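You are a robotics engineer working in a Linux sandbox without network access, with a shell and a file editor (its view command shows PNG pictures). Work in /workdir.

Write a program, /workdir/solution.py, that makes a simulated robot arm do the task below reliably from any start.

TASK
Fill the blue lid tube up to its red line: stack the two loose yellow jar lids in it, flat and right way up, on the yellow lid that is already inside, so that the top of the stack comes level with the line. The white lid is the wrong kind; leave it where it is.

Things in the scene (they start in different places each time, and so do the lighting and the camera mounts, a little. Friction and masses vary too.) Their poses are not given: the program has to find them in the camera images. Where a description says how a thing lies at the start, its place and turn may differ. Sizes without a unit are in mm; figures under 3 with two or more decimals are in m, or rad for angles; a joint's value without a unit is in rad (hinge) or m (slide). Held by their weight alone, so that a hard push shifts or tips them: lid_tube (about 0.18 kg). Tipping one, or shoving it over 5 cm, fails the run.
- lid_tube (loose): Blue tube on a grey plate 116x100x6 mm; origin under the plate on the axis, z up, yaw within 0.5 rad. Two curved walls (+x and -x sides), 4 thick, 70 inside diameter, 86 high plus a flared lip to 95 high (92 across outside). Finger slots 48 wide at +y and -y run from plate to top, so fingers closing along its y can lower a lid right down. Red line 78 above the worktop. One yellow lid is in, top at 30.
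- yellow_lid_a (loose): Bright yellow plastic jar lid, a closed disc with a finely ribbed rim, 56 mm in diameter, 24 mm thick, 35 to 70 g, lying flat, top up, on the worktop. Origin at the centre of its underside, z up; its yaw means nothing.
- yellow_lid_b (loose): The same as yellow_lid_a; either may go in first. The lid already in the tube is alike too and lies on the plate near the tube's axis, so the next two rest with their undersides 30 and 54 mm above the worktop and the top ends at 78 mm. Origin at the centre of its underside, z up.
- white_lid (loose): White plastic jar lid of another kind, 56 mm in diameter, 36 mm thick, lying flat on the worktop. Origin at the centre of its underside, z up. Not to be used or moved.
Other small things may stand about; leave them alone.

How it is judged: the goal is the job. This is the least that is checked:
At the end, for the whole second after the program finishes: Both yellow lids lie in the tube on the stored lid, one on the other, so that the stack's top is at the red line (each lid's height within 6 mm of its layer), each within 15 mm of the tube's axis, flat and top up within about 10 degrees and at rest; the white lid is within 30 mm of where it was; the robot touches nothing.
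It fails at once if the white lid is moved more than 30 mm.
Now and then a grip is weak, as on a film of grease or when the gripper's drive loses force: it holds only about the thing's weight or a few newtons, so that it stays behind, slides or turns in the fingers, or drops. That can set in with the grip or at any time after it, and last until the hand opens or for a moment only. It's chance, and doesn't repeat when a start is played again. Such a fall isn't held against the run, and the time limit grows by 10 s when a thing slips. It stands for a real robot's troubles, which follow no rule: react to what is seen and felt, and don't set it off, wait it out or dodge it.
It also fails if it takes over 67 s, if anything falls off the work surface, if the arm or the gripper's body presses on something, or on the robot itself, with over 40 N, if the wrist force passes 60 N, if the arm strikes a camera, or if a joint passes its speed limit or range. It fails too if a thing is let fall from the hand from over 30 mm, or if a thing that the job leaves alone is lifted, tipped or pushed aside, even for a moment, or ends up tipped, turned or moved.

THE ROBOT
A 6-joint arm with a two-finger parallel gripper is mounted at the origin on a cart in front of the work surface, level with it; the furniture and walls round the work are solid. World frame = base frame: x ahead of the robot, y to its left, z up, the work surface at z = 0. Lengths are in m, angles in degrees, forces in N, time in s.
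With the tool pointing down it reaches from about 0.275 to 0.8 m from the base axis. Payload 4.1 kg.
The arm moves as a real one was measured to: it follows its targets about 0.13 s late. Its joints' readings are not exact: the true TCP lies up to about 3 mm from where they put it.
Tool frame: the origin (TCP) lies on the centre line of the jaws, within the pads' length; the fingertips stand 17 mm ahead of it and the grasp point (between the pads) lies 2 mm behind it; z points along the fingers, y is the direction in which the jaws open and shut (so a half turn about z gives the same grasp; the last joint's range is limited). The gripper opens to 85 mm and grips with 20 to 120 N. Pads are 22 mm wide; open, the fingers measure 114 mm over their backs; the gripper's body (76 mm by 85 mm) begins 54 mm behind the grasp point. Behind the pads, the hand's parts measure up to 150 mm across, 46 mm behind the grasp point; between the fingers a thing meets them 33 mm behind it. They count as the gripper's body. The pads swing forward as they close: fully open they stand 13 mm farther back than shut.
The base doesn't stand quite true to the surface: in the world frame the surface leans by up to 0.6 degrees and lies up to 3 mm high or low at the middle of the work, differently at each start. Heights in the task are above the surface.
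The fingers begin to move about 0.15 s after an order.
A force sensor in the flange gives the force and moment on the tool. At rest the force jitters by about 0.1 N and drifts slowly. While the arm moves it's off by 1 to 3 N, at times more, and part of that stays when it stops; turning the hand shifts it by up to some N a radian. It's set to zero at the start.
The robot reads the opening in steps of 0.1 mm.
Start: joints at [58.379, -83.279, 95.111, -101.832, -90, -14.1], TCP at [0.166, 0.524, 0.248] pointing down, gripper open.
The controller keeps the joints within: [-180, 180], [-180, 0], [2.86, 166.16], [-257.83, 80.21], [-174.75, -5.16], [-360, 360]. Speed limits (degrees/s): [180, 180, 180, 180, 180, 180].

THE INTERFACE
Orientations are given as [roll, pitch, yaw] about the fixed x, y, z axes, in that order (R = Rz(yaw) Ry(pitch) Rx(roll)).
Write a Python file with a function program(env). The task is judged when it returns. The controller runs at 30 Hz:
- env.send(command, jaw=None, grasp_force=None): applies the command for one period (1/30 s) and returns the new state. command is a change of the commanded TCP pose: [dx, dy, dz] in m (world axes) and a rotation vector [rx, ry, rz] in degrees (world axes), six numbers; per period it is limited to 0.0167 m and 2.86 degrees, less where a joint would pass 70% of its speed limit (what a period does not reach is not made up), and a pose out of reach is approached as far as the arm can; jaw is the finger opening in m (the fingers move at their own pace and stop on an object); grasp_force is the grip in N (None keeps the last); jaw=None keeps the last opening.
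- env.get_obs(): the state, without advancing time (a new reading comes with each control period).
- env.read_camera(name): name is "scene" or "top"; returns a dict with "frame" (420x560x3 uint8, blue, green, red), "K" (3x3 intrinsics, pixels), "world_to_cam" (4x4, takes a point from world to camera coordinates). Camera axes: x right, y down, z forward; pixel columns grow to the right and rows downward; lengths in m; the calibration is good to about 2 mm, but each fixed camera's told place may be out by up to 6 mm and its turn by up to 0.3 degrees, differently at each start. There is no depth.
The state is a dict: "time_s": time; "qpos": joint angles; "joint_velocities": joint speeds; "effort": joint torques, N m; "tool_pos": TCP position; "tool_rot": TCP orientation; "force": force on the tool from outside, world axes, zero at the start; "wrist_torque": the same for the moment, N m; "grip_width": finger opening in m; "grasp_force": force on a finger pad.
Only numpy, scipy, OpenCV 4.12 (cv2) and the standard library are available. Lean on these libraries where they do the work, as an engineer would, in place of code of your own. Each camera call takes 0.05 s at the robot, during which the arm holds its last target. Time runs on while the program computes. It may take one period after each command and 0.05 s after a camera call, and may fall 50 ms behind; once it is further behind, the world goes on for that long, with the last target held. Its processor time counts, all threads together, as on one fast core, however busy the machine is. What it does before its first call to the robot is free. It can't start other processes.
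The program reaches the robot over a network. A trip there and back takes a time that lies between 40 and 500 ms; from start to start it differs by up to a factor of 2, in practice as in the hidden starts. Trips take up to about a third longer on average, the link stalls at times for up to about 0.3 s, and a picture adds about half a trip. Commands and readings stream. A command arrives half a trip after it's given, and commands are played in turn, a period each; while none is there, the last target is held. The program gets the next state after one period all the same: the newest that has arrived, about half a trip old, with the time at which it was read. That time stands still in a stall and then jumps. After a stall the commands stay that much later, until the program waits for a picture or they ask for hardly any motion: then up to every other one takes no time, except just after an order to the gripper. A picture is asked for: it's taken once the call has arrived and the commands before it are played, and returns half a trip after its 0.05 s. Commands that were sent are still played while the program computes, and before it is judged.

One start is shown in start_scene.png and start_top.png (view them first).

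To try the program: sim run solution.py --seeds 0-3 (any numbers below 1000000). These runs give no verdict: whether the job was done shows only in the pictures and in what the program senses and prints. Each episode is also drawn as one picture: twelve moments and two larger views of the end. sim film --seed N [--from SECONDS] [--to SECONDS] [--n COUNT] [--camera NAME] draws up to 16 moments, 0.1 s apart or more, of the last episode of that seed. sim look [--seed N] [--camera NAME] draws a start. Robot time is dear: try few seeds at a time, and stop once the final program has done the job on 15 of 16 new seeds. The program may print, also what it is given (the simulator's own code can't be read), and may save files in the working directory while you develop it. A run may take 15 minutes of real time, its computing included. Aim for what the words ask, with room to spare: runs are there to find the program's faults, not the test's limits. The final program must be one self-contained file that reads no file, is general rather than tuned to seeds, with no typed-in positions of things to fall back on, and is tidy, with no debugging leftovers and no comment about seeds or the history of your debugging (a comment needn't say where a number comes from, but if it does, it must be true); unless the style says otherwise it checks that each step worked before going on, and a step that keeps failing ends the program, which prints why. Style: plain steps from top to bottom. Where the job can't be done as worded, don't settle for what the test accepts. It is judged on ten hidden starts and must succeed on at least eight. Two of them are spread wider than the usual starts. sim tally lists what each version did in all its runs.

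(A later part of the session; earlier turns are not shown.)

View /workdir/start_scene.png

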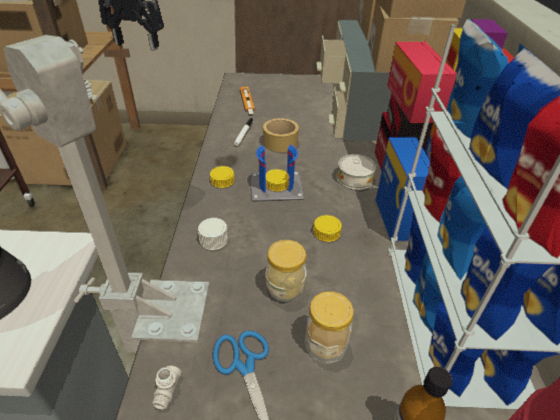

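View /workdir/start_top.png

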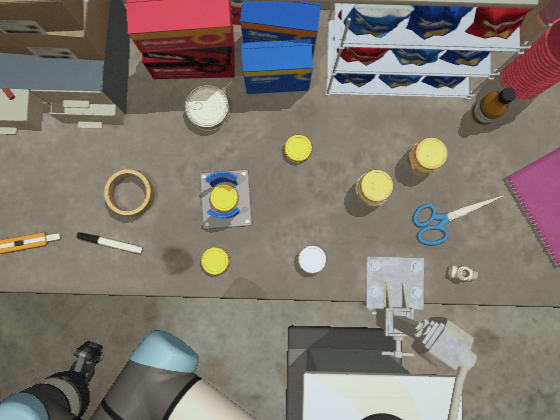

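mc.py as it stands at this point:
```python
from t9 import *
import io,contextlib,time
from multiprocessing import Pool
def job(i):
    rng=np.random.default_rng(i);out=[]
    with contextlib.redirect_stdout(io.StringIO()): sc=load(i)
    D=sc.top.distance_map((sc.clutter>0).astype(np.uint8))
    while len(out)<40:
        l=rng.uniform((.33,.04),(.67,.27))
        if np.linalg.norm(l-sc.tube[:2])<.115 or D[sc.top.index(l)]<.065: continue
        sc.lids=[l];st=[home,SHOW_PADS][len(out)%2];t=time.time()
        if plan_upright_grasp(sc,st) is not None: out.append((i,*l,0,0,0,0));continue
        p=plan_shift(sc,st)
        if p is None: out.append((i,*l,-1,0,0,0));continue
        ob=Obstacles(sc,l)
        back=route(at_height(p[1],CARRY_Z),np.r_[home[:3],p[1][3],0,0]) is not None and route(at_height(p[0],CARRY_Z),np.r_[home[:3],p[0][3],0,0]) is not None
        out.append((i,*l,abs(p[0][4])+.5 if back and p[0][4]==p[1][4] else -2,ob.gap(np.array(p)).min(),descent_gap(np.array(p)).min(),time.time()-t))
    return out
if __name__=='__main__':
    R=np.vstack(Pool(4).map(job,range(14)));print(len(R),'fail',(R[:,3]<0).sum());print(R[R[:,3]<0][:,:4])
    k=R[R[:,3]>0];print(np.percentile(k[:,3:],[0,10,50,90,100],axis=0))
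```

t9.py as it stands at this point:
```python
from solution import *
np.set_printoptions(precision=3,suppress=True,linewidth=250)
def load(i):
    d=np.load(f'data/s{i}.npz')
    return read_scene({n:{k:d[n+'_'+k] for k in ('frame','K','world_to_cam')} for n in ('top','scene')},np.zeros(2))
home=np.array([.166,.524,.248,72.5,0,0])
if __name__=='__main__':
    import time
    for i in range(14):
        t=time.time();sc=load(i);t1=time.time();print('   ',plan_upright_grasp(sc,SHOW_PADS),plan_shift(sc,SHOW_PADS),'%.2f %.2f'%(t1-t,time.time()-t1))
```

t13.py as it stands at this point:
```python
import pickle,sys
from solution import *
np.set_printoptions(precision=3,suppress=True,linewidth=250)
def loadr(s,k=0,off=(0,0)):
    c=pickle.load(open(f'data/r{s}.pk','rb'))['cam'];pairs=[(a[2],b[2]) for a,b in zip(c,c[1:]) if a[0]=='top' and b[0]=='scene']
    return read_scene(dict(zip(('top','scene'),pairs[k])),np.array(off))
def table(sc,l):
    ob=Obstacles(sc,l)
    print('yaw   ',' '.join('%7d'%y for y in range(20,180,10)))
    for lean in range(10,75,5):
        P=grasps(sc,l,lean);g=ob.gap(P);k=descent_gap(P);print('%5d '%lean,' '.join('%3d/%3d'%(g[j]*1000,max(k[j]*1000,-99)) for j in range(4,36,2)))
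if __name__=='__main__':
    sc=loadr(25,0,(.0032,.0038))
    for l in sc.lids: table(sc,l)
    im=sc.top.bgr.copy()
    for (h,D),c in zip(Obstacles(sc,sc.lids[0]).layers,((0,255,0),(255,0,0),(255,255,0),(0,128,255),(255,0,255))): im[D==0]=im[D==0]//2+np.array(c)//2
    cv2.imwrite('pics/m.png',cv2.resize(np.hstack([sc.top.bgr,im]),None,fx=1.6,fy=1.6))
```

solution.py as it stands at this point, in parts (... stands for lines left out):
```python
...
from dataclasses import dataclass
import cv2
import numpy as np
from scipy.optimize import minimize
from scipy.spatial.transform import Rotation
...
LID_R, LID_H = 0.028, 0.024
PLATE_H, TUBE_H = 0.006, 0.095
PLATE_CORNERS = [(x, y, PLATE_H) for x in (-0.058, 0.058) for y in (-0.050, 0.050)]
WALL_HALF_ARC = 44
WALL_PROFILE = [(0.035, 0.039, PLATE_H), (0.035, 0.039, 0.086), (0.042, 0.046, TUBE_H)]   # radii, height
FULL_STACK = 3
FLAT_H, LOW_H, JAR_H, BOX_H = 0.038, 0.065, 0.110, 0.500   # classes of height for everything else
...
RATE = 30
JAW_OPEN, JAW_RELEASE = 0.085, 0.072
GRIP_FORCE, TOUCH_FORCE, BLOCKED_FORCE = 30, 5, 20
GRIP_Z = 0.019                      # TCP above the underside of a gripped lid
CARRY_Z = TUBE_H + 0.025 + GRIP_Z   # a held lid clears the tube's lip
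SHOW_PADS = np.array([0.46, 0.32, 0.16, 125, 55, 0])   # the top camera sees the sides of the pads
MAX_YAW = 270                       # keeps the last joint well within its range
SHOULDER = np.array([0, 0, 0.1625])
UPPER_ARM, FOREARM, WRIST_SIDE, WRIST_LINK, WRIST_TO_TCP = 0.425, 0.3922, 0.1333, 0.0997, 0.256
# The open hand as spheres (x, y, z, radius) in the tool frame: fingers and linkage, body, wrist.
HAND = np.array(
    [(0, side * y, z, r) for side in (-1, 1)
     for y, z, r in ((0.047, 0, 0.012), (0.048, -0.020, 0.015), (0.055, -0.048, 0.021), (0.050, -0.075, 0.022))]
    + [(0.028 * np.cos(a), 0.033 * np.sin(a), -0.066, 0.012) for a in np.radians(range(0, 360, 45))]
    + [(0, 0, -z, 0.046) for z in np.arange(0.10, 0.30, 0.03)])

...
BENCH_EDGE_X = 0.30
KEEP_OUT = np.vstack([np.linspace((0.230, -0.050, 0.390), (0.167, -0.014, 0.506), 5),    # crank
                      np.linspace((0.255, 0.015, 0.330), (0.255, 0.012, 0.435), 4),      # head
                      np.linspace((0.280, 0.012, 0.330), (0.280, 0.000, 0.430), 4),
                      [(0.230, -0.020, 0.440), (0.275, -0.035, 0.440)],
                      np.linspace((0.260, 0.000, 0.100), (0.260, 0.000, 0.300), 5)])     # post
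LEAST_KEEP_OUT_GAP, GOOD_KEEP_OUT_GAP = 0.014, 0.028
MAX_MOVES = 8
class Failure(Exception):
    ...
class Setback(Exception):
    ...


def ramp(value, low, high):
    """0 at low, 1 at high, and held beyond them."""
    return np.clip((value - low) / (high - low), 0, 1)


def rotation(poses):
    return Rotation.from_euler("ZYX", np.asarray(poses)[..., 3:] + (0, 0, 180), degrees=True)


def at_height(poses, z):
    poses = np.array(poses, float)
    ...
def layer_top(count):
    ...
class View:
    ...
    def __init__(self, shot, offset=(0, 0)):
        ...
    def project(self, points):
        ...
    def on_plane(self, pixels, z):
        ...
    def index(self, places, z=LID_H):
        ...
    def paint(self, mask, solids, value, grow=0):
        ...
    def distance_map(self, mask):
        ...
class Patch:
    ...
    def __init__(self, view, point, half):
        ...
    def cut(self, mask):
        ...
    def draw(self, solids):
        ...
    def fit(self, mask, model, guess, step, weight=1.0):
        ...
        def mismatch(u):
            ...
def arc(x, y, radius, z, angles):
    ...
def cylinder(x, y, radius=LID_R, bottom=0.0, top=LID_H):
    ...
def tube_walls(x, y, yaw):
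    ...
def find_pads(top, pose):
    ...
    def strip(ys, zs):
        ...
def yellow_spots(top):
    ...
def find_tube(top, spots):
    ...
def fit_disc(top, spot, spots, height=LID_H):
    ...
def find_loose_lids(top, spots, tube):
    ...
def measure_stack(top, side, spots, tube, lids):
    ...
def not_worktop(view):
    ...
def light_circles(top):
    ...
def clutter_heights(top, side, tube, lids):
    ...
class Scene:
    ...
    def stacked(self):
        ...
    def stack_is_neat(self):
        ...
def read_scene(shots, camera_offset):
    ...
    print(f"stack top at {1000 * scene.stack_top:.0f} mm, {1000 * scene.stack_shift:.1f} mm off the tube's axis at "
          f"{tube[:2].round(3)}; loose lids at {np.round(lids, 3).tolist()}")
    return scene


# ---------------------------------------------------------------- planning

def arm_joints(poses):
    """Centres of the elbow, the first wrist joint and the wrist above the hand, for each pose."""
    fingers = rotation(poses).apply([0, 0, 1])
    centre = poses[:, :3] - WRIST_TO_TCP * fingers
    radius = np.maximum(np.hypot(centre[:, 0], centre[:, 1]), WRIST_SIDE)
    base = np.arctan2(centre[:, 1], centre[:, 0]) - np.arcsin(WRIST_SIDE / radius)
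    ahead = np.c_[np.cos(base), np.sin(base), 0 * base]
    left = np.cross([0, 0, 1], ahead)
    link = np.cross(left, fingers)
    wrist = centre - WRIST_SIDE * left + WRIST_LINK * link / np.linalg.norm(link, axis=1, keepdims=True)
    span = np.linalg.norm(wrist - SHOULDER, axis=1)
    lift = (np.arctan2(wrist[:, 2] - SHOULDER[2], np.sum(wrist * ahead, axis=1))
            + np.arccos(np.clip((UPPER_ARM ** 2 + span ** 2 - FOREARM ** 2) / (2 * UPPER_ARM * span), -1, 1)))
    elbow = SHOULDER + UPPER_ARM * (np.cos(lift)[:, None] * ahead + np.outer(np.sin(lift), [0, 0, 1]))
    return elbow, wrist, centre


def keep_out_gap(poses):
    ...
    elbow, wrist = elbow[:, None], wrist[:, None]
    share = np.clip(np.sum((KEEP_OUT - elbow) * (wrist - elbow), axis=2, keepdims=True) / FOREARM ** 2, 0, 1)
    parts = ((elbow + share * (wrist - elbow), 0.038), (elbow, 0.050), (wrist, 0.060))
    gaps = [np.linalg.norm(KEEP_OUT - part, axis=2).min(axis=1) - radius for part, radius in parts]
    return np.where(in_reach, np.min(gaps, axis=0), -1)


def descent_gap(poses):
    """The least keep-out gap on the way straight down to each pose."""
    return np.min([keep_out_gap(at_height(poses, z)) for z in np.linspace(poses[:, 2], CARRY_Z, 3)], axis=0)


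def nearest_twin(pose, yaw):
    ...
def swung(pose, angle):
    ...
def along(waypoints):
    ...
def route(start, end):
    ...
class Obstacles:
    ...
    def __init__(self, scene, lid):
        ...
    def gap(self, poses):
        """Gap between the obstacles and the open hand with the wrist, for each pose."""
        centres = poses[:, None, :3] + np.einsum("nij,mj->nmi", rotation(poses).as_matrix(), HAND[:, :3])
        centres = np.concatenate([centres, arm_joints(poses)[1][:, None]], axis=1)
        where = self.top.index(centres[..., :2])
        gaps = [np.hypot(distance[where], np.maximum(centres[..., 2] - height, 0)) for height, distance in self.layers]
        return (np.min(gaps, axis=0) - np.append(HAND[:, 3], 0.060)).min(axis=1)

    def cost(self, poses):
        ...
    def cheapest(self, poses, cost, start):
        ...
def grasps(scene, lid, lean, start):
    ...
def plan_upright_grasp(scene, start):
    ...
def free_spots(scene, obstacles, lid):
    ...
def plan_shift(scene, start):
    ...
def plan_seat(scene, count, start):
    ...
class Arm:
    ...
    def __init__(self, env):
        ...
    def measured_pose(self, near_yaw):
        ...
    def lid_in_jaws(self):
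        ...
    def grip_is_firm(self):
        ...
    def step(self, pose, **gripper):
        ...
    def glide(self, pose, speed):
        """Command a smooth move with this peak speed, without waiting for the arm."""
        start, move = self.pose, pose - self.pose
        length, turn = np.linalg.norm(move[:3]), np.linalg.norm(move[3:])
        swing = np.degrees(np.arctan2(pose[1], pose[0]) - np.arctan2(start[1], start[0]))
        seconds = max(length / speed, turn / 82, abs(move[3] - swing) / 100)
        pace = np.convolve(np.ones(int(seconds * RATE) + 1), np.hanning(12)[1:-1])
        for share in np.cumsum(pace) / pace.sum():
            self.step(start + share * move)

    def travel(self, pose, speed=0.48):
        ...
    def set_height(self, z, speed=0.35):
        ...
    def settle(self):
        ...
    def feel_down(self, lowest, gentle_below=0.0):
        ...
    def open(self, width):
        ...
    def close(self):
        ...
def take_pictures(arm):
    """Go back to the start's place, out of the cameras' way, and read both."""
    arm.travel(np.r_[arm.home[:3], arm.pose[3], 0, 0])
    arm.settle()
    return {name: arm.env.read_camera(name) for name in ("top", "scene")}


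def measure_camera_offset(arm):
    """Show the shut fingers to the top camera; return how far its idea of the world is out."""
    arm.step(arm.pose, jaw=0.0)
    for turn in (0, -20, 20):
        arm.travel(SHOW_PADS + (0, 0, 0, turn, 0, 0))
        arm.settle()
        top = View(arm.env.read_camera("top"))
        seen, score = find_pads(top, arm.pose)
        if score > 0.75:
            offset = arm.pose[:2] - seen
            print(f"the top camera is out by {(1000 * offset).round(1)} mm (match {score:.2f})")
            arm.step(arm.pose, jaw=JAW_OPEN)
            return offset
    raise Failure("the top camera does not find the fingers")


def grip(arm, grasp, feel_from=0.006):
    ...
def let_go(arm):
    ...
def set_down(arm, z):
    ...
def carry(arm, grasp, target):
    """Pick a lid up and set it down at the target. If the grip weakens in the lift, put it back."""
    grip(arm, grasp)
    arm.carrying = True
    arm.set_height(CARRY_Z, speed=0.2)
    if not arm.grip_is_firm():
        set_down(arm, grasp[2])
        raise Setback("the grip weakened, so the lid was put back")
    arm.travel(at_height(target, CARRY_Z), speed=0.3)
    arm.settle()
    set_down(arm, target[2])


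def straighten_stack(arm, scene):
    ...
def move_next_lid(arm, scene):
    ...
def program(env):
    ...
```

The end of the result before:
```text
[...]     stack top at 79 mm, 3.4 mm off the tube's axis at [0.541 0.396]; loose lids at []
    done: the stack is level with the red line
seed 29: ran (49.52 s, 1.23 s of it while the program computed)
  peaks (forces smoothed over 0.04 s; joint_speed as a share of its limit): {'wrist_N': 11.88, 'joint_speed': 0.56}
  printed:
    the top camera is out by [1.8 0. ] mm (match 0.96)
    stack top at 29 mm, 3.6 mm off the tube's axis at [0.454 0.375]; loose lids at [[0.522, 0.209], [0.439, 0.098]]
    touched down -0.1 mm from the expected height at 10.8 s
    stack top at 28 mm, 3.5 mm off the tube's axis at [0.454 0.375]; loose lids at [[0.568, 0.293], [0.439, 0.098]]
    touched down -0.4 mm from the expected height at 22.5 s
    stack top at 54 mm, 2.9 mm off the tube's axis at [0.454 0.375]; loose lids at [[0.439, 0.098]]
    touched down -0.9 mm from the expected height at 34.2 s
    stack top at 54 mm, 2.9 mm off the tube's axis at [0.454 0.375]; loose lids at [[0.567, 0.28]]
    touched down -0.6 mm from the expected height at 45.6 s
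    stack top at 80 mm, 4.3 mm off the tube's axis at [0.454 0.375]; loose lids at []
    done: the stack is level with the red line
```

```bash
cd /workdir; python3 - <<'E'
import pickle,numpy as np
np.set_printoptions(precision=0,suppress=True,linewidth=200)
S=[x[2] for x in pickle.load(open('data/r22.pk','rb'))['st']]
for o in S[::8]:
    if 28<o['time_s']<44: print('%.1f'%o['time_s'],o['tool_pos']*1000,o['tool_rot'],o['qpos'],o['joint_velocities'])
for s in (23,26):
    S=[x[2] for x in pickle.load(open(f'data/r{s}.pk','rb'))['st']]
    print(s)
    for o in S[::6]:
        if 50<o['grip_width']*1000<57 and o['grasp_force']<28: print('  %.1f z%.0f w%.1f g%.1f Fz%.1f'%(o['time_s'],o['tool_pos'][2]*1000,o['grip_width']*1000,o['grasp_force'],o['force'][2]))
E
```

```text
28.1 [645.  77.  29.] [180. -60. -60.] [  14.  -44.  105. -177. -146.   60.] [-0.  1. -0. -1. -0.  0.]
28.4 [645.  77.  27.] [180. -60. -60.] [  14.  -44.  105. -177. -146.   60.] [-0.  1. -0. -1.  0.  0.]
28.7 [645.  77.  24.] [180. -60. -60.] [  14.  -43.  105. -178. -146.   60.] [-0.  1. -0. -1.  0. -0.]
28.9 [645.  77.  23.] [-180.  -60.  -60.] [  14.  -43.  105. -178. -146.   60.] [ 0.  0. -0.  0. -0.  0.]
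29.2 [645.  77.  23.] [-180.  -60.  -60.] [  14.  -43.  105. -178. -146.   60.] [ 0. -0. -0.  0.  0.  0.]
29.5 [645.  77.  23.] [180. -60. -60.] [  14.  -43.  105. -178. -146.   60.] [ 0. -1.  0.  2.  0. -0.]
29.7 [645.  77.  48.] [180. -60. -60.] [  14.  -46.  106. -175. -146.   60.] [  0. -21.   2.  19.  -0.  -0.]
30.0 [645.  77.  99.] [180. -60. -60.] [  14.  -52.  106. -169. -146.   60.] [  0. -22.  -1.  23.   0.  -0.]
30.3 [645.  77. 136.] [-180.  -60.  -60.] [  14.  -56.  105. -165. -146.   60.] [-0. -5. -1.  6.  0.  0.]
30.5 [637.  92. 139.] [-180.  -60.  -56.] [  15.  -57.  108. -170. -145.   56.] [ 13.  -7.  26. -57.  15. -45.]
30.8 [601. 154. 138.] [-180.  -60.  -40.] [  20.  -60.  116. -187. -138.   41.] [ 18.  -9.  31. -63.  31. -53.]
31.1 [562. 221. 138.] [-180.  -60.  -23.] [  24.  -62.  123. -202. -129.   28.] [ 15.  -7.  24. -44.  39. -42.]
31.3 [523. 289. 139.] [-180.  -60.   -5.] [  28.  -63.  129. -211. -118.   18.] [ 11.  -5.  16. -28.  45. -35.]
31.6 [484. 357. 139.] [-180.  -60.   12.] [  30.  -64.  132. -217. -105.    9.] [  7.  -2.   8. -14.  50. -31.]
31.9 [450. 414. 139.] [-180.  -60.   27.] [  31.  -64.  133. -218.  -93.    2.] [  3.   0.  -0.  -1.  24. -14.]
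32.1 [444. 424. 139.] [-180.  -60.   30.] [  32.  -64.  133. -219.  -92.    1.] [ 0.  0.  0. -0.  1. -1.]
32.4 [444. 424. 131.] [-180.  -60.   30.] [  32.  -63.  133. -220.  -91.    1.] [ -0.  17.   0. -17.   0.   0.]
32.7 [444. 424.  97.] [-180.  -60.   30.] [  32.  -57.  133. -226.  -91.    1.] [ -0.  25.  -2. -24.   0.  -0.]
32.9 [444. 424.  59.] [-180.  -60.   30.] [  32.  -50.  132. -232.  -91.    1.] [  0.  23.  -4. -19.  -0.  -0.]
33.2 [444. 424.  43.] [180. -60.  30.] [  32.  -47.  131. -234.  -91.    1.] [ 0.  1. -0. -1.  0. -0.]
33.5 [444. 424.  41.] [180. -60.  30.] [  32.  -47.  131. -235.  -91.    1.] [ 0.  2. -0. -1. -0.  0.]
33.7 [444. 424.  38.] [-180.  -60.   30.] [  32.  -46.  131. -235.  -91.    1.] [-0.  2. -0. -2.  0.  0.]
34.0 [444. 424.  35.] [-180.  -60.   30.] [  32.  -46.  131. -235.  -91.    1.] [-0.  2. -0. -2. -0. -0.]
34.3 [444. 424.  31.] [-180.  -60.   30.] [  32.  -45.  131. -236.  -91.    1.] [-0.  2. -0. -2.  0.  0.]
34.5 [444. 424.  28.] [-180.  -60.   30.] [  32.  -45.  131. -236.  -91.    1.] [ 0.  2. -1. -2.  0.  0.]
34.8 [444. 424.  26.] [-180.  -60.   30.] [  32.  -44.  131. -237.  -91.    1.] [-0.  2. -0. -1. -0.  0.]
35.1 [444. 424.  24.] [-180.  -60.   30.] [  32.  -44.  131. -237.  -91.    1.] [ 0.  1. -0. -1. -0.  0.]
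35.3 [444. 424.  23.] [-180.  -60.   30.] [  32.  -44.  131. -237.  -91.    1.] [-0.  1. -0. -1.  0.  0.]
35.6 [444. 424.  23.] [-180.  -60.   30.] [  32.  -44.  131. -237.  -91.    1.] [-0. -1.  1.  2. -0. -0.]
35.9 [444. 424.  23.] [-180.  -60.   30.] [  32.  -44.  131. -237.  -91.    1.] [ 0.  0.  0.  0.  0. -0.]
36.1 [444. 424.  42.] [180. -60.  30.] [  32.  -47.  131. -234.  -91.    1.] [ -0. -41.   8.  34.   0.  -0.]
36.4 [445. 424. 120.] [-180.  -60.   30.] [  32.  -61.  133. -222.  -91.    1.] [  0. -37.   1.  36.   0.  -0.]
36.7 [442. 424. 139.] [-180.  -60.   30.] [  32.  -65.  133. -218.  -92.    1.] [  5. -12.   1.  23.  -5.   3.]
36.9 [392. 445. 159.] [-180.  -48.   30.] [  38.  -76.  131. -193.  -96.    6.] [ 30. -49. -18. 123. -17.  26.]
37.2 [322. 472. 186.] [-180.  -33.   30.] [  46.  -86.  123. -160.  -98.   14.] [ 28. -21. -42. 126.  -0.  33.]
37.5 [245. 500. 217.] [-180.  -17.   30.] [  53.  -87.  110. -128.  -96.   22.] [ 18.   4. -41.  83.  12.  22.]
37.7 [224. 506. 225.] [-180.  -12.   30.] [  54.  -87.  106. -121.  -95.   24.] [ 0.  0. -1.  3.  1.  1.]
38.0 [224. 506. 225.] [-180.  -12.   30.] [  54.  -87.  106. -121.  -95.   24.] [-0. -0. -0. -0.  0. -0.]
38.3 [224. 506. 225.] [-180.  -12.   30.] [  54.  -87.  106. -121.  -95.   24.] [ 0.  0.  0. -0.  0. -0.]
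38.5 [224. 506. 225.] [-180.  -12.   30.] [  54.  -87.  106. -121.  -95.   24.] [-0. -0.  0.  0. -0.  0.]
38.8 [224. 506. 225.] [-180.  -12.   30.] [  54.  -87.  106. -121.  -95.   24.] [ 0. -0. -0. -0. -0.  0.]
39.1 [224. 506. 225.] [-180.  -12.   30.] [  54.  -87.  106. -121.  -95.   24.] [-0.  0.  0. -0.  0. -0.]
39.3 [219. 508. 227.] [-180.  -11.   30.] [  55.  -86.  105. -119.  -94.   24.] [  4.   2. -10.  19.   4.   5.]
39.6 [198. 514. 235.] [-180.   -7.   30.] [  56.  -85.  101. -112.  -93.   26.] [  6.   5. -16.  28.   7.   6.]
39.9 [175. 522. 244.] [-180.   -2.   30.] [  58.  -84.   97. -105.  -91.   28.] [  5.   5. -15.  23.   7.   5.]
40.7 [166. 524. 248.] [180.  -0.  30.] [  58.  -83.   95. -102.  -90.   28.] [ 0. -0. -0. -0.  0. -0.]
41.0 [173. 522. 246.] [-180.   -0.   32.] [  58.  -83.   95. -102.  -90.   26.] [-13.   1.   5.  -7.   0. -42.]
41.2 [237. 500. 221.] [-180.   -0.   46.] [  51.  -82.   98. -106.  -90.    4.] [-31.   9.   7. -15.   0. -96.]
41.5 [314. 473. 191.] [180.  -0.  64.] [  43.  -79.   98. -110.  -90.  -21.] [-28.  15.  -1. -14.  -0. -95.]
41.8 [390. 447. 162.] [180.  -0.  82.] [  36.  -74.   97. -113.  -90.  -46.] [-25.  21. -10. -11.  -0. -91.]
42.0 [444. 428. 140.] [-180.    0.   94.] [  31.  -70.   95. -115.  -90.  -63.] [ -5.   5.  -3.  -2.   0. -19.]
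42.3 [449. 427. 120.] [180.  -0.  95.] [  31.  -68.   96. -118.  -90.  -64.] [ -0.  15.  16. -31.   0.  -0.]
42.6 [448. 427.  43.] [-180.    0.   95.] [  31.  -63.  101. -128.  -90.  -64.] [  0.  17.  11. -27.   0.  -0.]
42.8 [448. 427.  25.] [-180.    0.   95.] [  31.  -61.  101. -130.  -90.  -64.] [ 0.  0.  0. -1.  0. -0.]
43.1 [448. 427.  23.] [-180.    0.   95.] [  31.  -61.  102. -131.  -90.  -64.] [-0.  1.  1. -1. -0.  0.]
43.4 [448. 427.  20.] [-180.    0.   95.] [  31.  -61.  102. -131.  -90.  -64.] [ 0.  1.  0. -1. -0.  0.]
43.6 [448. 427.  19.] [180.   0.  95.] [  31.  -61.  102. -131.  -90.  -64.] [-0.  0.  0.  0. -0. -0.]
43.9 [448. 427.  19.] [180.  -0.  95.] [  31.  -61.  102. -131.  -90.  -64.] [-0.  0. -0.  0. -0. -0.]
23
  2.7 z158 w50.6 g0.0 Fz-1.0
  18.3 z20 w55.8 g5.3 Fz-1.5
  18.5 z35 w55.8 g2.2 Fz-1.3
  19.1 z82 w54.3 g0.0 Fz-0.4
  29.8 z86 w55.4 g18.3 Fz-0.4
  30.0 z84 w55.4 g18.1 Fz-0.4
  30.2 z81 w55.4 g18.1 Fz-0.4
  30.4 z79 w55.4 g18.1 Fz0.2
  30.6 z77 w55.4 g18.1 Fz-0.3
  30.8 z76 w55.4 g18.1 Fz0.3
  31.0 z74 w55.4 g18.1 Fz0.4
  31.2 z73 w55.4 g18.1 Fz-0.4
  31.4 z72 w55.4 g18.0 Fz1.9
  31.6 z71 w55.4 g18.1 Fz1.9
  31.8 z69 w55.4 g18.1 Fz1.9
  32.0 z68 w55.5 g17.3 Fz1.7
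  32.2 z67 w55.5 g18.0 Fz1.9
  32.4 z66 w55.5 g18.7 Fz1.5
  32.6 z65 w55.5 g18.1 Fz2.6
  32.8 z64 w55.5 g18.1 Fz2.1
  33.0 z63 w55.5 g18.1 Fz2.0
26
  1.1 z239 w51.7 g0.0 Fz-0.1
  5.8 z21 w55.8 g3.5 Fz0.0
  6.0 z30 w55.8 g1.7 Fz-1.5
  13.0 z22 w55.5 g8.4 Fz-1.1
  13.2 z35 w55.5 g8.3 Fz-1.9
  13.4 z71 w55.5 g8.3 Fz-1.4
  13.6 z109 w55.5 g8.3 Fz0.8
  13.8 z136 w55.5 g8.3 Fz-1.1
  14.0 z137 w55.5 g8.3 Fz-1.0
  14.2 z116 w55.5 g8.3 Fz-0.4
  14.4 z88 w55.5 g8.3 Fz0.3
  14.6 z60 w55.5 g8.3 Fz-0.7
  14.8 z43 w55.5 g8.3 Fz-0.9
  15.0 z41 w55.5 g8.3 Fz-0.5
  15.2 z39 w55.5 g8.3 Fz-0.8
  15.4 z37 w55.5 g8.3 Fz-0.8
  15.6 z35 w55.5 g8.3 Fz0.2
  15.8 z32 w55.5 g8.3 Fz-0.9
  16.0 z30 w55.5 g8.3 Fz-1.1
  16.2 z28 w55.5 g8.3 Fz-0.9
  16.4 z26 w55.5 g8.3 Fz-0.9
  16.5 z25 w55.5 g8.3 Fz-0.6
  16.8 z24 w55.5 g8.3 Fz-0.5
  17.0 z22 w55.5 g8.3 Fz-0.6
  17.2 z21 w55.5 g8.6 Fz1.6
  17.4 z20 w55.6 g8.3 Fz0.5
  17.6 z19 w55.6 g8.3 Fz-0.3
  17.8 z18 w55.6 g8.3 Fz-0.0
  18.0 z16 w55.6 g8.3 Fz0.1
  18.2 z15 w55.6 g8.3 Fz0.3
  18.4 z14 w55.6 g8.3 Fz0.4
```

```bash
cd /workdir; python3 - <<'E'
s=open('solution.py').read()
def rep(a,b):
    global s
    assert s.count(a)==1,(a,s.count(a)); s=s.replace(a,b)
def between(a,b,new):
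    global s
    i=s.index(a);j=s.index(b,i);s=s[:i]+new+s[j:]
between("def arm_joints","def descent_gap",'''class Posture:
    """Where the arm's joints are, and their angles, for each of a list of poses."""

    def __init__(self, poses):
        fingers, across = (rotation(poses).apply(axis) for axis in ([0, 0, 1], [1, 0, 0]))
        self.wrist3 = poses[:, :3] - WRIST_TO_TCP * fingers
        self.radius = np.maximum(np.linalg.norm(self.wrist3[:, :2], axis=1), WRIST_SIDE)
        base = np.arctan2(self.wrist3[:, 1], self.wrist3[:, 0]) - np.arcsin(WRIST_SIDE / self.radius)
        ahead = np.c_[np.cos(base), np.sin(base), 0 * base]
        left = np.cross([0, 0, 1], ahead)
        link = np.cross(fingers, left)
        link /= np.linalg.norm(link, axis=1, keepdims=True)
        self.wrist2 = self.wrist3 - WRIST_LINK * link
        self.wrist1 = self.wrist2 - WRIST_SIDE * left
        span = np.linalg.norm(self.wrist1 - SHOULDER, axis=1)
        bend = np.arccos(np.clip((span ** 2 - UPPER_ARM ** 2 - FOREARM ** 2) / (2 * UPPER_ARM * FOREARM), -1, 1))
        lift = (np.arctan2(self.wrist1[:, 2] - SHOULDER[2], dot(self.wrist1, ahead))
                + np.arctan2(FOREARM * np.sin(bend), UPPER_ARM + FOREARM * np.cos(bend)))
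        self.elbow = SHOULDER + UPPER_ARM * (np.cos(lift)[:, None] * ahead + np.outer(np.sin(lift), [0, 0, 1]))
        self.angles = np.degrees(np.c_[
            base, -lift, bend, np.arctan2(link[:, 2], dot(link, ahead)) + lift - bend - np.pi / 2,
            np.arcsin(dot(fingers, left)) - np.pi / 2,
            np.arctan2(dot(np.cross(link, across), fingers), dot(link, across))])


def keep_out_gap(poses):
    """Gap between the keep-out zone and the forearm with its two joints; negative for a pose out of reach."""
    arm = Posture(poses)
    in_reach = (np.all((JOINT_RANGE[0] <= arm.angles) & (arm.angles <= JOINT_RANGE[1]), axis=1)
                & (arm.radius < 0.78) & (arm.wrist1[:, 2] > WRIST_R + 0.025))
    elbow, wrist = arm.elbow[:, None], arm.wrist1[:, None]
    share = np.clip(dot(KEEP_OUT - elbow, wrist - elbow) / FOREARM ** 2, 0, 1)[..., None]
    parts = ((elbow + share * (wrist - elbow), FOREARM_R), (elbow, ELBOW_R), (wrist, WRIST_R))
    gaps = [np.linalg.norm(KEEP_OUT - part, axis=2).min(axis=1) - radius for part, radius in parts]
    return np.where(in_reach, np.min(gaps, axis=0), -1)


''')
rep("def rotation(poses):","def dot(a, b):\n    return np.sum(a * b, axis=-1)\n\n\ndef rotation(poses):")
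rep("# The open hand as spheres","FOREARM_R, ELBOW_R, WRIST_R = 0.038, 0.050, 0.060\nJOINT_RANGE = [(-170, -170, 30, -235, -160, -180), (170, -10, 148, 60, -20, 180)]   # inside the controller's\n# The open hand as spheres")
rep("        centres = np.concatenate([centres, arm_joints(poses)[1][:, None]], axis=1)","        arm = Posture(poses)\n        centres = np.concatenate([centres, arm.wrist1[:, None], arm.wrist2[:, None]], axis=1)")
rep("np.append(HAND[:, 3], 0.060)","np.r_[HAND[:, 3], WRIST_R, WRIST_R]")
between("        length, turn = np.linalg","        pace = ",'''        angles = np.unwrap(Posture(np.linspace(start, pose, 21)).angles, period=360, axis=0)
        seconds = max(np.linalg.norm(move[:3]) / speed, np.linalg.norm(move[3:]) / TURN_SPEED,
                      20 * np.abs(np.diff(angles, axis=0)).max() / JOINT_SPEED)
''')
rep("RATE = 30\n","RATE = 30\nTURN_SPEED, JOINT_SPEED = 82, 112   # degrees/s, below what the controller lets through\n")
between('    """Pick a lid up and set it down at the target. If','    arm.settle()\n    set_down(arm, target','''    """Pick a lid up and set it down at the target, more gently if the grip has weakened on the way up."""
    grip(arm, grasp)
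    arm.carrying = True
    arm.set_height(CARRY_Z, speed=0.2)
    arm.travel(at_height(target, CARRY_Z), speed=0.3 if arm.grip_is_firm() else 0.2)
''')
open('solution.py','w').write(s)
E
python3 - <<'E'
import pickle
from solution import *
np.set_printoptions(precision=1,suppress=True)
S=[x[2] for x in pickle.load(open('data/r22.pk','rb'))['st']]
P=np.array([[*o['tool_pos'],o['tool_rot'][2],o['tool_rot'][1],o['tool_rot'][0]%360-180] for o in S]);Q=np.array([o['qpos'] for o in S])
print('IK error',np.abs((Posture(P).angles-Q+180)%360-180).max(0))
E
OMP_NUM_THREADS=1 python3 mc.py
cat > mc2.py <<'E'
from t9 import *
import io,contextlib
from multiprocessing import Pool
def job(i):
    rng=np.random.default_rng(i);out=[]
    with contextlib.redirect_stdout(io.StringIO()): sc=load(i)
    D=sc.top.distance_map((sc.clutter>0).astype(np.uint8));W=tube_walls(*sc.tube)[::1].reshape(-1,3);W=W[W[:,2]<.05,:2]
    while len(out)<20:
        l=sc.tube[:2]+rng.uniform(-.11,.11,2)
        if not .056<np.linalg.norm(l-sc.tube[:2])<.11 or D[sc.top.index(l)]<.03 or np.linalg.norm(W-l,axis=1).min()<.028 or l[0]<.32: continue
        sc.lids=[l];out.append((np.linalg.norm(l-sc.tube[:2]),plan_upright_grasp(sc,home) is not None or plan_shift(sc,home) is not None))
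    return out
if __name__=='__main__':
    R=np.vstack(Pool(4).map(job,range(14)))
    for a in (.055,.07,.08,.09,.1): k=(R[:,0]>a)&(R[:,0]<a+.012);print(a,k.sum(),R[k,1].mean())
E
OMP_NUM_THREADS=1 python3 mc2.py
```

```text
IK error [  0.1   0.1   0.1 120.5   0.1   0.1]
560 fail 3
[[ 6.     0.571  0.143 -1.   ]
 [ 6.     0.577  0.15  -1.   ]
 [ 9.     0.637  0.044 -1.   ]]
[[ 5.5    0.004  0.014  0.158]
 [10.5    0.012  0.022  0.172]
 [30.5    0.021  0.026  0.191]
 [40.5    0.03   0.03   0.22 ]
 [60.5    0.044  0.036  0.24 ]]
0.055 20 0.6
0.07 62 0.7903225806451613
0.08 76 0.8157894736842105
0.09 77 0.8961038961038961
0.1 56 0.875
```

```bash
cd /workdir; sed -i 's/np.arctan2(link\[:, 2\], dot(link, ahead)) + lift - bend - np.pi \/ 2/lift - bend - np.pi \/ 2 - np.arctan2(link[:, 2], dot(link, ahead))/' solution.py
python3 - <<'E'
import pickle
from solution import *
np.set_printoptions(precision=1,suppress=True)
for s in (22,25):
  S=[x[2] for x in pickle.load(open(f'data/r{s}.pk','rb'))['st']]
  P=np.array([[*o['tool_pos'],o['tool_rot'][2],o['tool_rot'][1],o['tool_rot'][0]%360-180] for o in S]);Q=np.array([o['qpos'] for o in S])
  print('IK error',np.abs((Posture(P).angles-Q+180)%360-180).max(0))
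E
OMP_NUM_THREADS=1 python3 mc.py; OMP_NUM_THREADS=1 python3 mc2.py
cat > t16.py <<'E'
from t9 import *
import t13,solution
sc=load(6);l=np.array([.571,.143]);sc.lids=[l]
g=solution.grasps;t13.grasps=lambda sc,l,lean:np.array([(*l,.022,y,lean,0) for y in range(0,360,5)])
t13.table(sc,l)
# tubes far to the right
for y in (.16,.18,.2,.22):
    row=[]
    for x in (.38,.45,.52,.6):
        sc.tube=np.array([x,y,20.])
        try: p=plan_seat(sc,1,home);row.append((abs(p[5]),round(descent_gap(p[None])[0],3)))
        except Failure: row.append(None)
    print(y,row)
E
python3 t16.py | sed 's/np.float64//g'
```

```text
IK error [0.1 0.1 0.1 0.2 0.1 0.1]
IK error [0.1 0.  0.1 0.1 0.  0.1]
560 fail 3
[[ 6.     0.571  0.143 -1.   ]
 [ 6.     0.577  0.15  -1.   ]
 [ 9.     0.637  0.044 -1.   ]]
[[ 5.5    0.004  0.014  0.158]
 [10.5    0.012  0.022  0.17 ]
 [30.5    0.021  0.026  0.19 ]
 [40.5    0.03   0.03   0.223]
 [60.5    0.044  0.036  0.254]]
0.055 20 0.6
0.07 62 0.7903225806451613
0.08 76 0.8157894736842105
0.09 77 0.8961038961038961
0.1 56 0.875
stack top at 28 mm, 1.3 mm off the tube's axis at [0.513 0.247]; loose lids at [[0.33, 0.327], [0.631, 0.213]]
yaw         20      30      40      50      60      70      80      90     100     110     120     130     140     150     160     170
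   10    0/ -1  -2/  0   0/  0   3/  1  10/  2  17/  1  18/  0  16/ -1  15/ -3  15/ -6  16/ -9  16/-12  17/-16   9/-20   7/-24   5/-28
   15    2/  0  -2/  1  -4/  3   0/  3   3/  4  11/  5  13/  6   9/  7   7/  4   6/  0   7/ -4   9/-10  12/-15  13/-21   6/-27   1/-31
   20    3/  1   0/  2  -5/  4  -4/  5   0/  7   6/ 10   6/ 10   2/ 11   0/ 10  -2/  6  -1/  0   1/ -5   4/-13   8/-20   2/-28  -3/-36
   25   -6/ 11   0/ 12  -6/ 12  -7/ 12  -7/ 11   0/ 12   0/ 14  -3/ 15  -7/ 15  -9/ 13  -8/  7  -6/  0  -2/ -7   2/-16  -3/-24  -8/-34
   30  -25/  5 -18/  8  -4/ 12  -7/ 18 -10/ 20  -6/ 18  -4/ 18  -9/ 20 -15/ 20 -18/ 20 -17/ 15 -13/  7  -6/ -1  -3/-10  -8/-20  -9/-32
   35  -43/ -1 -35/  5 -22/  8  -9/ 14 -11/ 21 -10/ 27  -8/ 24 -16/ 23 -22/ 25 -27/ 24 -25/ 22 -20/ 14 -11/  5  -7/ -3 -13/-16 -10/-30
   40  -46/ -3 -46/  2 -37/ 10 -19/ 15 -14/ 20 -17/ 27 -12/ 32 -22/ 28 -29/ 28 -35/ 30 -32/ 28 -23/ 21 -13/ 12 -13/  2 -17/-11  -9/-26
   45  -46/ -2 -46/  4 -46/ 12 -27/ 17 -14/ 24 -22/ 29 -14/ 35 -25/ 35 -35/ 32 -41/ 32 -37/ 33 -26/ 29 -20/ 19 -17/  8 -17/ -7 -10/-25
   50  -46/-99 -46/  7 -46/ 15 -25/ 20 -16/ 26 -22/ 33 -16/ 38 -31/ 44 -39/ 38 -46/ 36 -40/ 35 -35/ 34 -28/ 25 -22/ 13 -16/ -2 -14/-22
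   55  -60/-99 -51/-99 -46/-99 -27/ 27 -16/ 29 -22/ 36 -17/ 43 -35/ 47 -44/ 45 -46/ 41 -44/ 39 -44/ 36 -32/ 31 -22/ 19 -14/  1 -35/-19
   60  -60/-99 -60/-99 -46/-99 -25/ 36 -16/ 36 -22/ 39 -19/ 45 -33/ 52 -46/ 53 -46/ 48 -46/ 46 -46/ 44 -38/-99 -24/-99 -14/-99 -49/-99
   65  -60/-99 -60/-99 -48/-99 -40/-99 -16/ 48 -22/ 44 -19/ 48 -34/ 54 -46/ 59 -46/ 55 -46/ 55 -46/-99 -43/-99 -27/-99 -15/-99 -47/-99
   70  -60/-99 -60/-99 -57/-99 -55/-99 -27/ 57 -22/ 54 -19/ 51 -34/ 57 -46/ 62 -46/ 63 -46/-99 -46/-99 -46/-99 -27/-99 -18/-99 -45/-99
0.16 [((18.0), (0.012)), ((18.0), (0.01)), None, ((18.0), (0.013))]
0.18 [((16.0), (0.024)), ((18.0), (0.02)), ((18.0), (0.017)), ((18.0), (0.017))]
0.2 [((10.0), (0.02)), ((14.0), (0.021)), ((14.0), (0.02)), ((16.0), (0.019))]
0.22 [((6.0), (0.021)), ((10.0), (0.021)), ((10.0), (0.022)), ((10.0), (0.018))]
```

```bash
cd /workdir; python3 -m pyflakes solution.py; awk 'length>120{print FILENAME":"NR": "length}' solution.py; wc -l solution.py; sed -n '1,55p;/^# -* moving/,$p' solution.py
```

```text
solution.py:515: 121
717 solution.py
"""Stack the two loose yellow lids in the blue tube, up to its red line.

The steps are in program(), at the end. Lengths are in m, angles in degrees, forces in N.
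"""
from dataclasses import dataclass

import cv2
import numpy as np
from scipy.optimize import minimize
from scipy.spatial.transform import Rotation

# The things.
LID_R, LID_H = 0.028, 0.024
PLATE_H, TUBE_H = 0.006, 0.095
PLATE_CORNERS = [(x, y, PLATE_H) for x in (-0.058, 0.058) for y in (-0.050, 0.050)]
WALL_HALF_ARC = 44
WALL_PROFILE = [(0.035, 0.039, PLATE_H), (0.035, 0.039, 0.086), (0.042, 0.046, TUBE_H)]   # radii, height
FULL_STACK = 3
FLAT_H, LOW_H, JAR_H, BOX_H = 0.038, 0.065, 0.110, 0.500   # classes of height for everything else

# The robot. A pose is (x, y, z, yaw, lean, roll): the hand leans about the jaws' axis and rolls across it.
RATE = 30
TURN_SPEED, JOINT_SPEED = 82, 112   # degrees/s, below what the controller lets through
JAW_OPEN, JAW_RELEASE = 0.085, 0.072
GRIP_FORCE, TOUCH_FORCE, BLOCKED_FORCE = 30, 5, 20
GRIP_Z = 0.019                      # TCP above the underside of a gripped lid
CARRY_Z = TUBE_H + 0.025 + GRIP_Z   # a held lid clears the tube's lip
SHOW_PADS = np.array([0.46, 0.32, 0.16, 125, 55, 0])   # the top camera sees the sides of the pads
MAX_YAW = 270                       # keeps the last joint well within its range
SHOULDER = np.array([0, 0, 0.1625])
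UPPER_ARM, FOREARM, WRIST_SIDE, WRIST_LINK, WRIST_TO_TCP = 0.425, 0.3922, 0.1333, 0.0997, 0.256
FOREARM_R, ELBOW_R, WRIST_R = 0.038, 0.050, 0.060
JOINT_RANGE = [(-170, -170, 30, -235, -160, -180), (170, -10, 148, 60, -20, 180)]   # inside the controller's
# The open hand as spheres (x, y, z, radius) in the tool frame: fingers and linkage, body, wrist.
HAND = np.array(
    [(0, side * y, z, r) for side in (-1, 1)
     for y, z, r in ((0.047, 0, 0.012), (0.048, -0.020, 0.015), (0.055, -0.048, 0.021), (0.050, -0.075, 0.022))]
    + [(0.028 * np.cos(a), 0.033 * np.sin(a), -0.066, 0.012) for a in np.radians(range(0, 360, 45))]
    + [(0, 0, -z, 0.046) for z in np.arange(0.10, 0.30, 0.03)])

# Fixed furniture: the bench's near edge, and the keep-out zone of the can opener bolted to it.
# The forearm would pass through that zone with the hand upright over the right-hand part of the bench.
BENCH_EDGE_X = 0.30
KEEP_OUT = np.vstack([np.linspace((0.230, -0.050, 0.390), (0.167, -0.014, 0.506), 5),    # crank
                      np.linspace((0.255, 0.015, 0.330), (0.255, 0.012, 0.435), 4),      # head
                      np.linspace((0.280, 0.012, 0.330), (0.280, 0.000, 0.430), 4),
                      [(0.230, -0.020, 0.440), (0.275, -0.035, 0.440)],
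                      np.linspace((0.260, 0.000, 0.100), (0.260, 0.000, 0.300), 5)])     # post
LEAST_KEEP_OUT_GAP, GOOD_KEEP_OUT_GAP = 0.014, 0.028

MAX_MOVES = 8


class Failure(Exception):
    """The job cannot go on."""
# ---------------------------------------------------------------- moving

class Arm:
    """Straight moves of the hand, and the gripper. While a lid is carried, every period checks that it is there."""

    def __init__(self, env):
        self.env = env
        self.state = env.get_obs()
        self.home = self.pose = self.measured_pose(0)
        self.carrying = False

    def measured_pose(self, near_yaw):
        roll, lean, yaw = self.state["tool_rot"]
        return np.array([*self.state["tool_pos"], near_yaw + (yaw - near_yaw + 180) % 360 - 180, lean, roll % 360 - 180])

    def lid_in_jaws(self):
        return abs(self.state["grip_width"] - 2 * LID_R) < 0.006

    def grip_is_firm(self):
        return self.lid_in_jaws() and self.state["grasp_force"] > GRIP_FORCE / 2

    def step(self, pose, **gripper):
        turn = (rotation(pose) * rotation(self.pose).inv()).as_rotvec(degrees=True)
        self.state = self.env.send([*(pose - self.pose)[:3], *turn], **gripper)
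        self.pose = pose
        if self.carrying and not self.lid_in_jaws():
            raise Setback("the lid slipped out of the fingers")

    def glide(self, pose, speed):
        """Command a smooth move with this peak speed, without waiting for the arm."""
        start, move = self.pose, pose - self.pose
        angles = np.unwrap(Posture(np.linspace(start, pose, 21)).angles, period=360, axis=0)
        seconds = max(np.linalg.norm(move[:3]) / speed, np.linalg.norm(move[3:]) / TURN_SPEED,
                      20 * np.abs(np.diff(angles, axis=0)).max() / JOINT_SPEED)
        pace = np.convolve(np.ones(int(seconds * RATE) + 1), np.hanning(12)[1:-1])
        for share in np.cumsum(pace) / pace.sum():
            self.step(start + share * move)

    def travel(self, pose, speed=0.48):
        waypoints = route(self.pose, pose)
        if waypoints is None:
            raise Failure("there is no way past the can opener")
        for waypoint in waypoints[1:]:
            self.glide(waypoint, speed)

    def set_height(self, z, speed=0.35):
        self.glide(at_height(self.pose, z), speed)

    def settle(self):
        """Wait until the arm has arrived; make up for any motion that the controller cut short."""
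        target = self.pose
        for _ in range(3):
            for _ in range(int(1.5 * RATE)):
                self.step(target)
                actual = self.measured_pose(target[3])
                if self.state["force"][2] > BLOCKED_FORCE:
                    self.step(at_height(target, actual[2]))
                    raise Setback("the hand came down on something")
                if np.all(np.abs(actual - target) < (0.001, 0.001, 0.001, 0.5, 0.5, 0.5)):
                    return
            self.pose = actual
            self.glide(target, 0.1)
        raise Failure("the arm does not reach its target")

    def feel_down(self, lowest, gentle_below=0.0):
        """Creep down until something pushes back; tell whether it did.

        The command stays close to the newest reading, which bounds the force however late that is.
        """
        forces = [self.state["force"][2]]
        for _ in range(15 * RATE):
            z = self.state["tool_pos"][2]
            if z < lowest + 0.001:
                return False
            lead = 0.0014 if z < gentle_below else 0.0025
            self.step(at_height(self.pose, max(self.pose[2] - 0.001, z - lead, lowest)))
            forces.append(self.state["force"][2])
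            if forces[-1] - np.median(forces) > TOUCH_FORCE:
                self.step(at_height(self.pose, self.state["tool_pos"][2] + 0.0003))
                return True
        raise Failure("the arm does not go down")

    def open(self, width):
        self.carrying = False
        for _ in range(3 * RATE):
            self.step(self.pose, jaw=width)
            if self.state["grip_width"] > width - 0.003:
                return
        raise Failure("the gripper does not open")

    def close(self):
        """Close until the fingers stop."""
        self.step(self.pose, jaw=0.0, grasp_force=GRIP_FORCE)
        width, since = self.state["grip_width"], self.state["time_s"]
        for _ in range(3 * RATE):
            self.step(self.pose)
            if abs(self.state["grip_width"] - width) > 0.0003:
                width, since = self.state["grip_width"], self.state["time_s"]
            elif width < JAW_RELEASE - 0.005 and self.state["time_s"] - since > 0.15:
                return


# ---------------------------------------------------------------- the steps

def take_pictures(arm):
    """Go back to the start's place, out of the cameras' way, and read both."""
    arm.travel(np.r_[arm.home[:3], arm.pose[3], 0, 0])
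    arm.settle()
    return {name: arm.env.read_camera(name) for name in ("top", "scene")}


def measure_camera_offset(arm):
    """Show the shut fingers to the top camera; return how far its idea of the world is out."""
    arm.step(arm.pose, jaw=0.0)
    for turn in (0, -20, 20):
        arm.travel(SHOW_PADS + (0, 0, 0, turn, 0, 0))
        arm.settle()
        top = View(arm.env.read_camera("top"))
        seen, score = find_pads(top, arm.pose)
        if score > 0.75:
            offset = arm.pose[:2] - seen
            print(f"the top camera is out by {(1000 * offset).round(1)} mm (match {score:.2f})")
            arm.step(arm.pose, jaw=JAW_OPEN)
            return offset
    raise Failure("the top camera does not find the fingers")


def grip(arm, grasp, feel_from=0.006):
    """Come down round a lid and get a firm grip on it."""
    arm.travel(at_height(grasp, CARRY_Z))
    arm.set_height(grasp[2] + feel_from)
    arm.settle()
    if arm.feel_down(grasp[2]):
        raise Setback("a finger met something on the way down")
    for _ in range(3):
        arm.close()
        if arm.grip_is_firm():
            return
        if not arm.lid_in_jaws():
            raise Setback("the fingers missed the lid")
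        print("the grip is weak: gripping again")
        arm.open(JAW_RELEASE)
    raise Setback("the grip stays weak")


def let_go(arm):
    arm.open(max(JAW_RELEASE, arm.state["grip_width"]))
    arm.set_height(max(CARRY_Z, arm.pose[2]))
    arm.step(arm.pose, jaw=JAW_OPEN)


def set_down(arm, z):
    """Lower the held lid until it rests, which it should do with the TCP at z, and let go of it.

    In a weak grip the fingers slide on past a resting lid unfelt, so the search ends a little below z.
    """
    arm.set_height(z + 0.020, speed=0.15)
    arm.settle()
    if not arm.feel_down(z - 0.008, gentle_below=z + 0.006):
        raise Setback("the lid was not felt to touch down")
    print(f"touched down {1000 * (arm.pose[2] - z):+.1f} mm from the expected height at {arm.state['time_s']:.1f} s")
    let_go(arm)


def carry(arm, grasp, target):
    """Pick a lid up and set it down at the target, more gently if the grip has weakened on the way up."""
    grip(arm, grasp)
    arm.carrying = True
    arm.set_height(CARRY_Z, speed=0.2)
    arm.travel(at_height(target, CARRY_Z), speed=0.3 if arm.grip_is_firm() else 0.2)
    arm.settle()
    set_down(arm, target[2])


def straighten_stack(arm, scene):
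    """Centre the top lid between the jaws, through the slots, and let it settle."""
    grip(arm, plan_seat(scene, max(FULL_STACK - len(scene.lids) - 1, 1), arm.pose), feel_from=0.045)
    let_go(arm)


def move_next_lid(arm, scene):
    """Stack a lid if an upright hand can take one; otherwise move one to where it can."""
    if not scene.lids:
        raise Failure("a yellow lid is neither in the tube nor seen lying flat on the bench")
    grasp = plan_upright_grasp(scene, arm.pose)
    plan = plan_shift(scene, arm.pose) if grasp is None else (grasp, plan_seat(scene, scene.stacked, grasp))
    if plan is None:
        raise Failure("no loose lid can be reached safely")
    carry(arm, *plan)


def program(env):
    arm = Arm(env)
    try:
        # 1. Look at the bench, then correct the top camera against the robot's own fingers.
        shots = take_pictures(arm)
        camera_offset = measure_camera_offset(arm)
        scene = read_scene(shots, camera_offset)

        # 2. Handle one lid at a time, and look at the outcome each time, until the stack is at the line.
        for _ in range(MAX_MOVES):
            try:
                if scene.stack_is_neat:
                    move_next_lid(arm, scene)
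                else:
                    straighten_stack(arm, scene)
            except Setback as reason:
                print(f"setback at {arm.state['time_s']:.1f} s: {reason}")
                let_go(arm)
            scene = read_scene(take_pictures(arm), camera_offset)
            if scene.stacked == FULL_STACK and scene.stack_is_neat:
                print("done: the stack is level with the red line")
                return
        raise Failure(f"the stack is not complete after {MAX_MOVES} moves")
    except (Failure, Setback) as reason:
        print(f"stopped: {reason}")
```

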